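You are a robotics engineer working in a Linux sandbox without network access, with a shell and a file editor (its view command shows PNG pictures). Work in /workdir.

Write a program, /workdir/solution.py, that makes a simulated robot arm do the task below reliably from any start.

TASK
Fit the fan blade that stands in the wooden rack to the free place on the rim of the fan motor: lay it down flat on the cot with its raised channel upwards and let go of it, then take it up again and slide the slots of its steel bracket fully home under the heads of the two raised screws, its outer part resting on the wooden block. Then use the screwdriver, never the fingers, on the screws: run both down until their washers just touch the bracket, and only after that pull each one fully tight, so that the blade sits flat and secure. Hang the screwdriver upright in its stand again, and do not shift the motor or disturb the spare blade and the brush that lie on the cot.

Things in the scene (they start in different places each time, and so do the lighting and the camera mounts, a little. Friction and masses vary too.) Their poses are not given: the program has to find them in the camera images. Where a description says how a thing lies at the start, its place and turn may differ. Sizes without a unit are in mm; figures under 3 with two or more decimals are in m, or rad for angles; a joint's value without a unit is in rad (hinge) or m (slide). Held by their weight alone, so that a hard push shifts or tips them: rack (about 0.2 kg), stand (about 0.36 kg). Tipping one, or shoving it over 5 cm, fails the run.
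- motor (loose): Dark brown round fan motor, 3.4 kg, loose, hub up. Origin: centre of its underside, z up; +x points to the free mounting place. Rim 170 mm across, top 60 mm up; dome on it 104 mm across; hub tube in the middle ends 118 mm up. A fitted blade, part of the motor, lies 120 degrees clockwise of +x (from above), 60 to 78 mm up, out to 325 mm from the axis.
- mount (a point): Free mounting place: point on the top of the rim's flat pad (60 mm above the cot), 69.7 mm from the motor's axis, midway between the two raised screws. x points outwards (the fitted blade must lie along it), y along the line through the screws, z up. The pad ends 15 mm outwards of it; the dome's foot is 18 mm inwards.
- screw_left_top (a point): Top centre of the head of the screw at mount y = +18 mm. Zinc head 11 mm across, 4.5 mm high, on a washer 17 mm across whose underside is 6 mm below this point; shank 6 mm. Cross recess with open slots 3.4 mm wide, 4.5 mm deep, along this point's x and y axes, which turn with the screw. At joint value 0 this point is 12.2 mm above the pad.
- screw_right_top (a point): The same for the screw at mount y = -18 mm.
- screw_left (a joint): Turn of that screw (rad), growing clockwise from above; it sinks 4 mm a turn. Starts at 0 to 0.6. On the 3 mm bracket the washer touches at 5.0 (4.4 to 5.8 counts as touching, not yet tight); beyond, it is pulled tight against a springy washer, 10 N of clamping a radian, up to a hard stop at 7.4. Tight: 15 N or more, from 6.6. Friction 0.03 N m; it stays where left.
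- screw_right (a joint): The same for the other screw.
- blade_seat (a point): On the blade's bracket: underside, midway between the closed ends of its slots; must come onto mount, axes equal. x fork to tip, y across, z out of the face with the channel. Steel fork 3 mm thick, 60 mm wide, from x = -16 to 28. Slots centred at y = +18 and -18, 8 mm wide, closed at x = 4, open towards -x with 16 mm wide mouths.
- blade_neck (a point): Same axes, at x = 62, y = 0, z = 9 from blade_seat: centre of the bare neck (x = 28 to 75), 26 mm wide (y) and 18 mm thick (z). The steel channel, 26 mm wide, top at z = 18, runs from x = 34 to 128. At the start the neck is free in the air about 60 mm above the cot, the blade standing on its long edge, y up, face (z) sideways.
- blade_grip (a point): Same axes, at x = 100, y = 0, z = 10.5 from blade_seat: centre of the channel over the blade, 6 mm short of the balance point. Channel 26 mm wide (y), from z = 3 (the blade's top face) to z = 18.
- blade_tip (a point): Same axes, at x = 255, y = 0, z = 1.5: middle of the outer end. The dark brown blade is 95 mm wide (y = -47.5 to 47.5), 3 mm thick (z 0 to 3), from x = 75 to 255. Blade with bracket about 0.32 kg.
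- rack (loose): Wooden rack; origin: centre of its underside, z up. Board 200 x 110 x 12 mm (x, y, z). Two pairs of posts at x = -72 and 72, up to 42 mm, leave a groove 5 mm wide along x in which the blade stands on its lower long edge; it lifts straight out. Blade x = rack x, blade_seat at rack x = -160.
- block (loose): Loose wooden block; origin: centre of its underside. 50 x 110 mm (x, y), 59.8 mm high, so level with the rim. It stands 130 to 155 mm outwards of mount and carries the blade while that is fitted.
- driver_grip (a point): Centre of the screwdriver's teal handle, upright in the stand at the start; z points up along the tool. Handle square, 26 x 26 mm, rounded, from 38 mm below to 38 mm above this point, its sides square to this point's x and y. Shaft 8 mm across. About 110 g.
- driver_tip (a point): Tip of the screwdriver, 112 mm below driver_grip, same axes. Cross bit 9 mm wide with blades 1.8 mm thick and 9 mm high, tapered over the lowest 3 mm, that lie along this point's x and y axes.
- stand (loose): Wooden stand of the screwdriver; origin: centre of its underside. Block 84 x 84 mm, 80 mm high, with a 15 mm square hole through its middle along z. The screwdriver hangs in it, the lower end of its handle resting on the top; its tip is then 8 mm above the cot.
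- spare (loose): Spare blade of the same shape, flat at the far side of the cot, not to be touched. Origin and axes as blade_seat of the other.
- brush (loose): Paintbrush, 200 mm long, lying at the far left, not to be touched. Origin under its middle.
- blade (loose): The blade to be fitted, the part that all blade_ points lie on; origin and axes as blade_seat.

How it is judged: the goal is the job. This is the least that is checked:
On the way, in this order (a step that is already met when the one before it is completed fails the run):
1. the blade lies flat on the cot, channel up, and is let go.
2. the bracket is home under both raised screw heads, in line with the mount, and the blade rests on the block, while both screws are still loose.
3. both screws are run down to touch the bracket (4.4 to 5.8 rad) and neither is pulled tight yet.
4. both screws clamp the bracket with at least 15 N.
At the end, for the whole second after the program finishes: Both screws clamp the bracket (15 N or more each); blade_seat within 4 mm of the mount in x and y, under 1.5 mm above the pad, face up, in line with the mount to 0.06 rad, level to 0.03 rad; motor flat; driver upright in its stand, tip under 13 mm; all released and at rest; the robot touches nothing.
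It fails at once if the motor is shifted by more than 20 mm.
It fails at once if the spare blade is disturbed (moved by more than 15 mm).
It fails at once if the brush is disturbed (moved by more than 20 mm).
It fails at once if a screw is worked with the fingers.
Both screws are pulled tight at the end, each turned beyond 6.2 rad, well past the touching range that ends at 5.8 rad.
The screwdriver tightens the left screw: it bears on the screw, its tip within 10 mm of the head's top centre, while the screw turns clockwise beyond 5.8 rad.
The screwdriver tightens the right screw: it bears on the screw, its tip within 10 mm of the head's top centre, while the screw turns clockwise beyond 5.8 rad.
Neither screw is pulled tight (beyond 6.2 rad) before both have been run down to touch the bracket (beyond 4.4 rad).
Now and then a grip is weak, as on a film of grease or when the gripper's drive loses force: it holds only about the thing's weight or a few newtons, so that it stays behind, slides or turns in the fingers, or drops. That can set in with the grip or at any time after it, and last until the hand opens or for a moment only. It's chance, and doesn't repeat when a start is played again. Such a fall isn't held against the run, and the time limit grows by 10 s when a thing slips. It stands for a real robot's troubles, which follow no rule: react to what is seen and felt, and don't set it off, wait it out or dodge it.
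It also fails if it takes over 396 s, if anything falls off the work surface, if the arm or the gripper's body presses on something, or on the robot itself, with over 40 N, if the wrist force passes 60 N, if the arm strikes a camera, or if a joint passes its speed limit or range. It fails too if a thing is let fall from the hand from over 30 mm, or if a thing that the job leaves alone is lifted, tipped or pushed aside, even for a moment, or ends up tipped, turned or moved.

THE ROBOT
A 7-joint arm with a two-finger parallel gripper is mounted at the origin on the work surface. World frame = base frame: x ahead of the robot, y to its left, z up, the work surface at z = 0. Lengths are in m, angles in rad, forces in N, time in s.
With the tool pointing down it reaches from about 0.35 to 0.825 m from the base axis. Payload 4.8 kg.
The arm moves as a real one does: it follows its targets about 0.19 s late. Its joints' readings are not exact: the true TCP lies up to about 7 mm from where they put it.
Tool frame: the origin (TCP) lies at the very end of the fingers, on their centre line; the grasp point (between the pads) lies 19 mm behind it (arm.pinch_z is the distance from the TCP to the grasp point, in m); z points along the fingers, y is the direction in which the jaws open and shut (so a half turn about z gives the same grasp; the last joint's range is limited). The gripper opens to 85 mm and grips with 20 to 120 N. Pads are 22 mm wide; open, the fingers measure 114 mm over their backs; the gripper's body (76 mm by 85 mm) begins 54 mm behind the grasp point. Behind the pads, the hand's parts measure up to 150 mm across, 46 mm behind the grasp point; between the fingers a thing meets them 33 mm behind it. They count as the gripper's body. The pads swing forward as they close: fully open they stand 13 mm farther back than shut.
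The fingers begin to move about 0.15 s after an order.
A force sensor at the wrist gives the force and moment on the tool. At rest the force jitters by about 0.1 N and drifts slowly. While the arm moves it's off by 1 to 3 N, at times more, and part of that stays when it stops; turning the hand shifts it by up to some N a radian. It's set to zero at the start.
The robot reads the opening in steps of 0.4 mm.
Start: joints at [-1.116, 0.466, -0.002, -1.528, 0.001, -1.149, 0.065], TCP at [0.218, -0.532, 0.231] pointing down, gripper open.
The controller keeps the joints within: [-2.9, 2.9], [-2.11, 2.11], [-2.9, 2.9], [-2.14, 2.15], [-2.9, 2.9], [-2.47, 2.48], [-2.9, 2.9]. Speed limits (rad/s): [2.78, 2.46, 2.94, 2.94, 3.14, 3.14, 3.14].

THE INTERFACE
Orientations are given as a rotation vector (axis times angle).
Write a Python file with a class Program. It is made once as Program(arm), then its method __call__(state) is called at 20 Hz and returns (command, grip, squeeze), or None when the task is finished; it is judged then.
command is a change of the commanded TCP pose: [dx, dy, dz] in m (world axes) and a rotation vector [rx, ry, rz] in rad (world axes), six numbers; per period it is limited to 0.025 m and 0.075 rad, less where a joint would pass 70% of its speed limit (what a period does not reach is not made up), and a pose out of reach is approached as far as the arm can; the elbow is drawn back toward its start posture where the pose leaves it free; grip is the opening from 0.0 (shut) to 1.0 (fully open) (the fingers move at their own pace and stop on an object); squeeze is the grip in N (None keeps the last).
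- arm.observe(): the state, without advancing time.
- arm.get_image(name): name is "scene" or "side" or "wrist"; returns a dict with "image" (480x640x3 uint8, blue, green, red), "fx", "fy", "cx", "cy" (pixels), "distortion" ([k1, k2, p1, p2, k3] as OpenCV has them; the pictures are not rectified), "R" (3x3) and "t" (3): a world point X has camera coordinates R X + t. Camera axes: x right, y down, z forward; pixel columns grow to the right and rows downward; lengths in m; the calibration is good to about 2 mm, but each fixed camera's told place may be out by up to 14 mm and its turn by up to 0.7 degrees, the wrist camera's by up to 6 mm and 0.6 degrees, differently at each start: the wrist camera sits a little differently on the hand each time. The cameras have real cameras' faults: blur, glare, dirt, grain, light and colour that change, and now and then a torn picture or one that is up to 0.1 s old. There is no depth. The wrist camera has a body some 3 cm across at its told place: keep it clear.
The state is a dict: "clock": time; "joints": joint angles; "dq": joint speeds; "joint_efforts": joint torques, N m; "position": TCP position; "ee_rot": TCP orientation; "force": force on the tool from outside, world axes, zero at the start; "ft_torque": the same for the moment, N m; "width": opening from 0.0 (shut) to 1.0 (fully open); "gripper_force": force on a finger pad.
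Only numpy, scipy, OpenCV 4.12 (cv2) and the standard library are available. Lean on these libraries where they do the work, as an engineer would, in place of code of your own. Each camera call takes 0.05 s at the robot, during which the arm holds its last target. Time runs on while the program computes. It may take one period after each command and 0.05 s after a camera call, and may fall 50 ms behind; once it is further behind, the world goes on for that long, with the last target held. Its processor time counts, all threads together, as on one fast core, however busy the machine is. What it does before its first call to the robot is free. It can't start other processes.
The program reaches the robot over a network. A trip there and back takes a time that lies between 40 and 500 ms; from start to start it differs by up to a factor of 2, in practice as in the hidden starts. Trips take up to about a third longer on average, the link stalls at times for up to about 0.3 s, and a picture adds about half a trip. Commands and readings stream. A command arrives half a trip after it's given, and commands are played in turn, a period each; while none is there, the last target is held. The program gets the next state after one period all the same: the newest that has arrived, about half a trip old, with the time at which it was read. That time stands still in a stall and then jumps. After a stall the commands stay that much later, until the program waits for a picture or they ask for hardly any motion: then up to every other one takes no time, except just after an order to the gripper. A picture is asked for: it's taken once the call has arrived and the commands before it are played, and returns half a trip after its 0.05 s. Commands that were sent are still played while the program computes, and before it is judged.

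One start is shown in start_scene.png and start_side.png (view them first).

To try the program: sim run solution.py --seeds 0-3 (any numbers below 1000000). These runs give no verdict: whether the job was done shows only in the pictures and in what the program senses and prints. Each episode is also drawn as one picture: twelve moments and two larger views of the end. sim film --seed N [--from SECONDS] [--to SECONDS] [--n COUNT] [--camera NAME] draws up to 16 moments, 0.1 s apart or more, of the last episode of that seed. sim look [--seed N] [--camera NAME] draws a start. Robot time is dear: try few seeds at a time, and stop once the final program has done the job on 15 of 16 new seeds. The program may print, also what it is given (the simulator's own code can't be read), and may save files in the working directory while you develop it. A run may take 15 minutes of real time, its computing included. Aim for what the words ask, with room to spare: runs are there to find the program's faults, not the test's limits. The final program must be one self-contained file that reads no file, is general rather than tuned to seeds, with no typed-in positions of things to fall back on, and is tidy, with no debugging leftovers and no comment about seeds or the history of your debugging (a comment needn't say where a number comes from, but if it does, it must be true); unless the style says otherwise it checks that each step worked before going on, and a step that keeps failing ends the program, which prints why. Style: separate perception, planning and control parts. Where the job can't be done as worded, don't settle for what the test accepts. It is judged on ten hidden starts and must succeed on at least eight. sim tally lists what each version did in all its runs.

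View /workdir/start_scene.png

View /workdir/start_side.png

```bash
cd /workdir; ls -la; sim --help; sim run --help; sim film --help; sim look --help; nproc; free -g; python3 -V; python3 -c "import numpy,scipy,cv2;print(numpy.__version__,scipy.__version__,cv2.__version__)"; pip list 2>/dev/null
```

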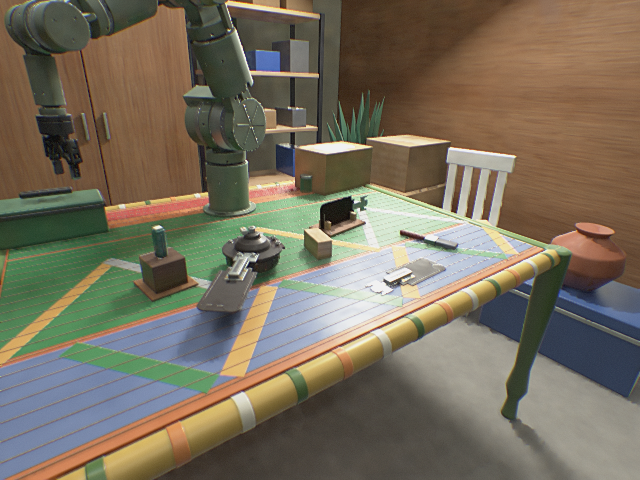

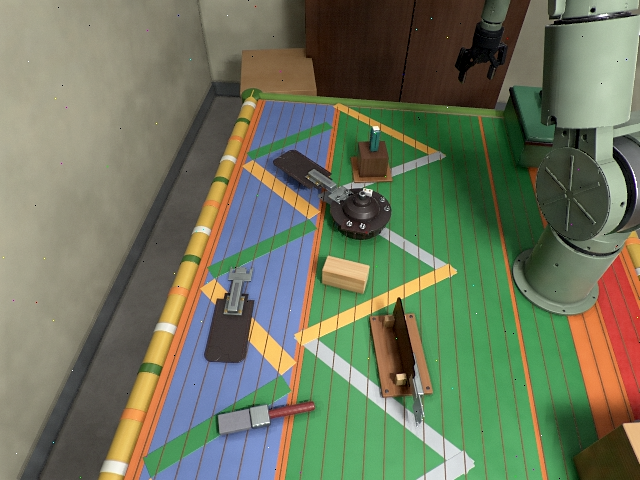

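```text
total 956
drwxr-xr-x  3 agent agent   4096 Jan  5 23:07 .
drwxr-xr-x 23 root  root    4096 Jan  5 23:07 ..
drwxr-xr-x  2 agent agent   4096 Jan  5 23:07 pics
-rw-r--r--  1 agent agent 494183 Jan  1  1970 start_scene.png
-rw-r--r--  1 agent agent 470058 Jan  1  1970 start_side.png
usage: sim [-h] {run,look,film,tally} ...

positional arguments:
  {run,look,film,tally}

options:
  -h, --help            show this help message and exit
usage: sim run [-h] [--seeds SEEDS] [--film] program

positional arguments:
  program

options:
  -h, --help     show this help message and exit
  --seeds SEEDS
  --film
usage: sim film [-h] [--seed SEED] [--from START] [--to STOP] [--n N]
                [--camera CAMERA]

options:
  -h, --help       show this help message and exit
  --seed SEED
  --from START
  --to STOP
  --n N
  --camera CAMERA
usage: sim look [-h] [--seed SEED] [--camera CAMERA]

options:
  -h, --help       show this help message and exit
  --seed SEED
  --camera CAMERA
4
               total        used        free      shared  buff/cache   available
Mem:               7           0           7           0           0           7
Swap:              0           0           0
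Python 3.13.15
2.3.5 1.16.1 4.12.0
```

```bash
cd /workdir; for s in 1 2 3; do sim look --seed $s; done; sim look --seed 1 --camera wrist; ls -la pics; sim tally
```

```text
picture: /workdir/pics/look_1.png
picture: /workdir/pics/look_2.png
picture: /workdir/pics/look_3.png
picture: /workdir/pics/look_4.png
total 1852
drwxr-xr-x 2 agent agent   4096 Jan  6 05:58 .
drwxr-xr-x 3 agent agent   4096 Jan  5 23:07 ..
-rw-r--r-- 1 agent agent 469183 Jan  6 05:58 look_1.png
-rw-r--r-- 1 agent agent 495721 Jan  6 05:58 look_2.png
-rw-r--r-- 1 agent agent 486925 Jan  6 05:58 look_3.png
-rw-r--r-- 1 agent agent 429928 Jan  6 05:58 look_4.png
no runs yet
```

View /workdir/pics/look_1.png

View /workdir/pics/look_2.png

View /workdir/pics/look_4.png

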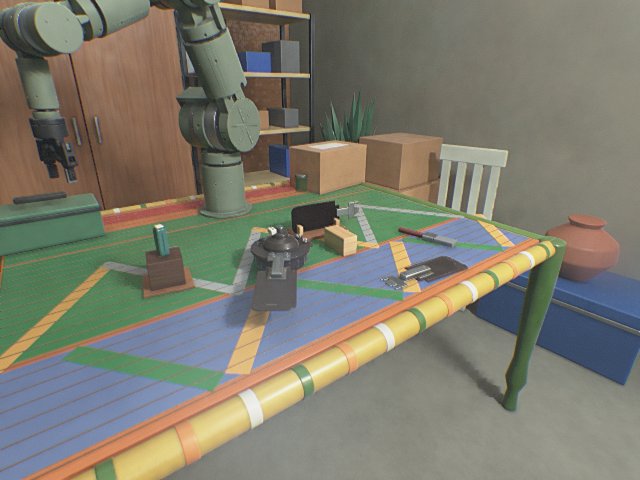

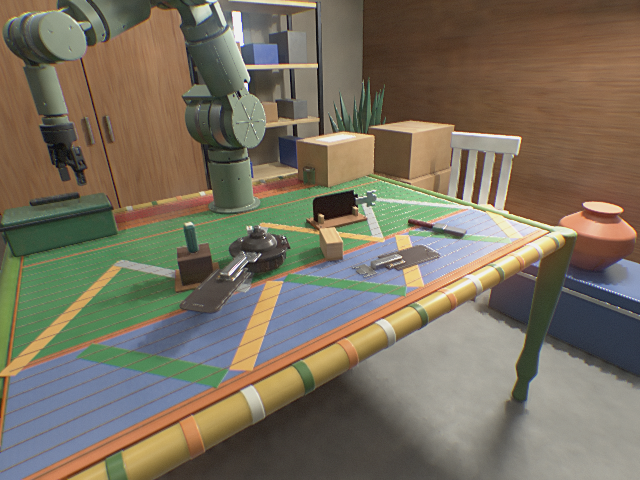

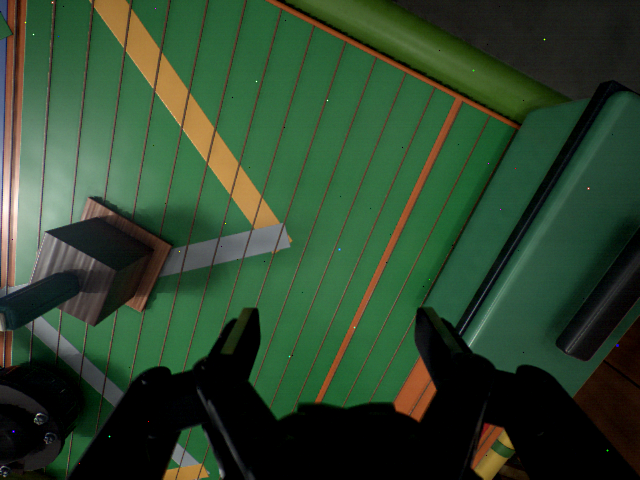

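```bash
cd /workdir; mkdir -p dev data; cat > dev/dump.py <<'E'
import numpy as np, pickle, time, os, glob
class Program:
    def __init__(s, arm):
        s.arm=arm
    def __call__(s, st):
        a=s.arm
        d={n:a.get_image(n) for n in ("scene","side","wrist")}
        d['state']=st
        fn='/workdir/data/start_%d.pkl'%int(abs(d['side']['t'][0])*1e7)
        pickle.dump(d,open(fn,'wb'))
        print(fn, os.getcwd(), st, a.pinch_z, [x for x in dir(a) if not x.startswith('_')])
        for n in ("scene","side","wrist"):
            c=d[n]; print(n,{k:v for k,v in c.items() if k!='image'}, -np.array(c['R']).T@c['t'])
        return None
E
time sim run dev/dump.py --seeds 0-0; ls data pics
```

```text
seed 0: ran (3.22 s)
  peaks (forces smoothed over 0.04 s; joint_speed as a share of its limit): {'wrist_N': 0.03, 'joint_speed': 0.0}
  printed:
    /workdir/data/start_6143524.pkl /workdir {'clock': 0.0, 'joints': array([-1.11560794e+00,  4.66218005e-01, -1.51099208e-03, -1.52818708e+00,
            8.61900369e-04, -1.14872032e+00,  6.46151162e-02]), 'dq': array([-0.00068291, -0.00020717, -0.00034484, -0.00030082,  0.00023332,
            0.00151953,  0.00023954]), 'joint_efforts': array([-3.67758693e-02, -7.37954456e+01, -4.65442655e+00,  3.80712479e+01,
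           -1.23057110e+00, -8.49053777e-03,  2.61116863e-02]), 'position': array([ 0.21784759, -0.53160771,  0.23059557]), 'ee_rot': array([-2.60810891e+00,  1.74984396e+00,  1.99636766e-03]), 'force': array([0., 0., 0.]), 'ft_torque': array([-0.00327587, -0.00211895, -0.00492743]), 'gripper_force': 0.0, 'width': 1.001838407494145} 0.0187 ['PlanningError', 'get_image', 'observe', 'pinch_z']
    scene {'fx': 366.73, 'fy': 366.79, 'cx': 320.78, 'cy': 231.74, 'distortion': array([-3.283e-02,  3.659e-02, -2.300e-04,  3.000e-05, -1.260e-02]), 'R': array([[ 0.58449811,  0.81137606,  0.00555401],
           [ 0.32784281, -0.22989856, -0.91633277],
           [-0.74221362,  0.53741562, -0.40037908]]), 't': array([-0.38149584, -0.09908079,  1.53441436])} [ 1.39432975 -0.53786018  0.52567526]
    side {'fx': 463.1133333333333, 'fy': 462.9133333333333, 'cx': 319.70666666666665, 'cy': 245.05999999999997, 'distortion': array([-7.390e-03, -5.318e-02, -5.800e-04,  2.000e-05,  3.621e-02]), 'R': array([[-0.99322029, -0.11457296,  0.01965965],
           [-0.098172  ,  0.73613116, -0.6696814 ],
           [ 0.0622553 , -0.66707118, -0.74238825]]), 't': array([0.61435242, 0.10317981, 1.18114773])} [0.54678395 0.78234391 0.93388985]
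    wrist {'fx': 269.56, 'fy': 288.40000000000003, 'cx': 325.06, 'cy': 247.21999999999997, 'distortion': array([0., 0., 0., 0., 0.]), 'R': array([[-9.25146068e-01, -3.79610376e-01,  8.45752408e-04],
           [-3.59905210e-01,  8.77826878e-01,  3.16050963e-01],
           [-1.20718649e-01,  2.92088915e-01, -9.48741837e-01]]), 't': array([0.00994228, 0.50422278, 0.56177128])} [ 0.25848673 -0.60293328  0.37360741]
1 run
data:
start_6143524.pkl

pics:
look_1.png
look_2.png
look_3.png
look_4.png

real	0m7.620s
user	0m0.038s
sys	0m0.004s
```

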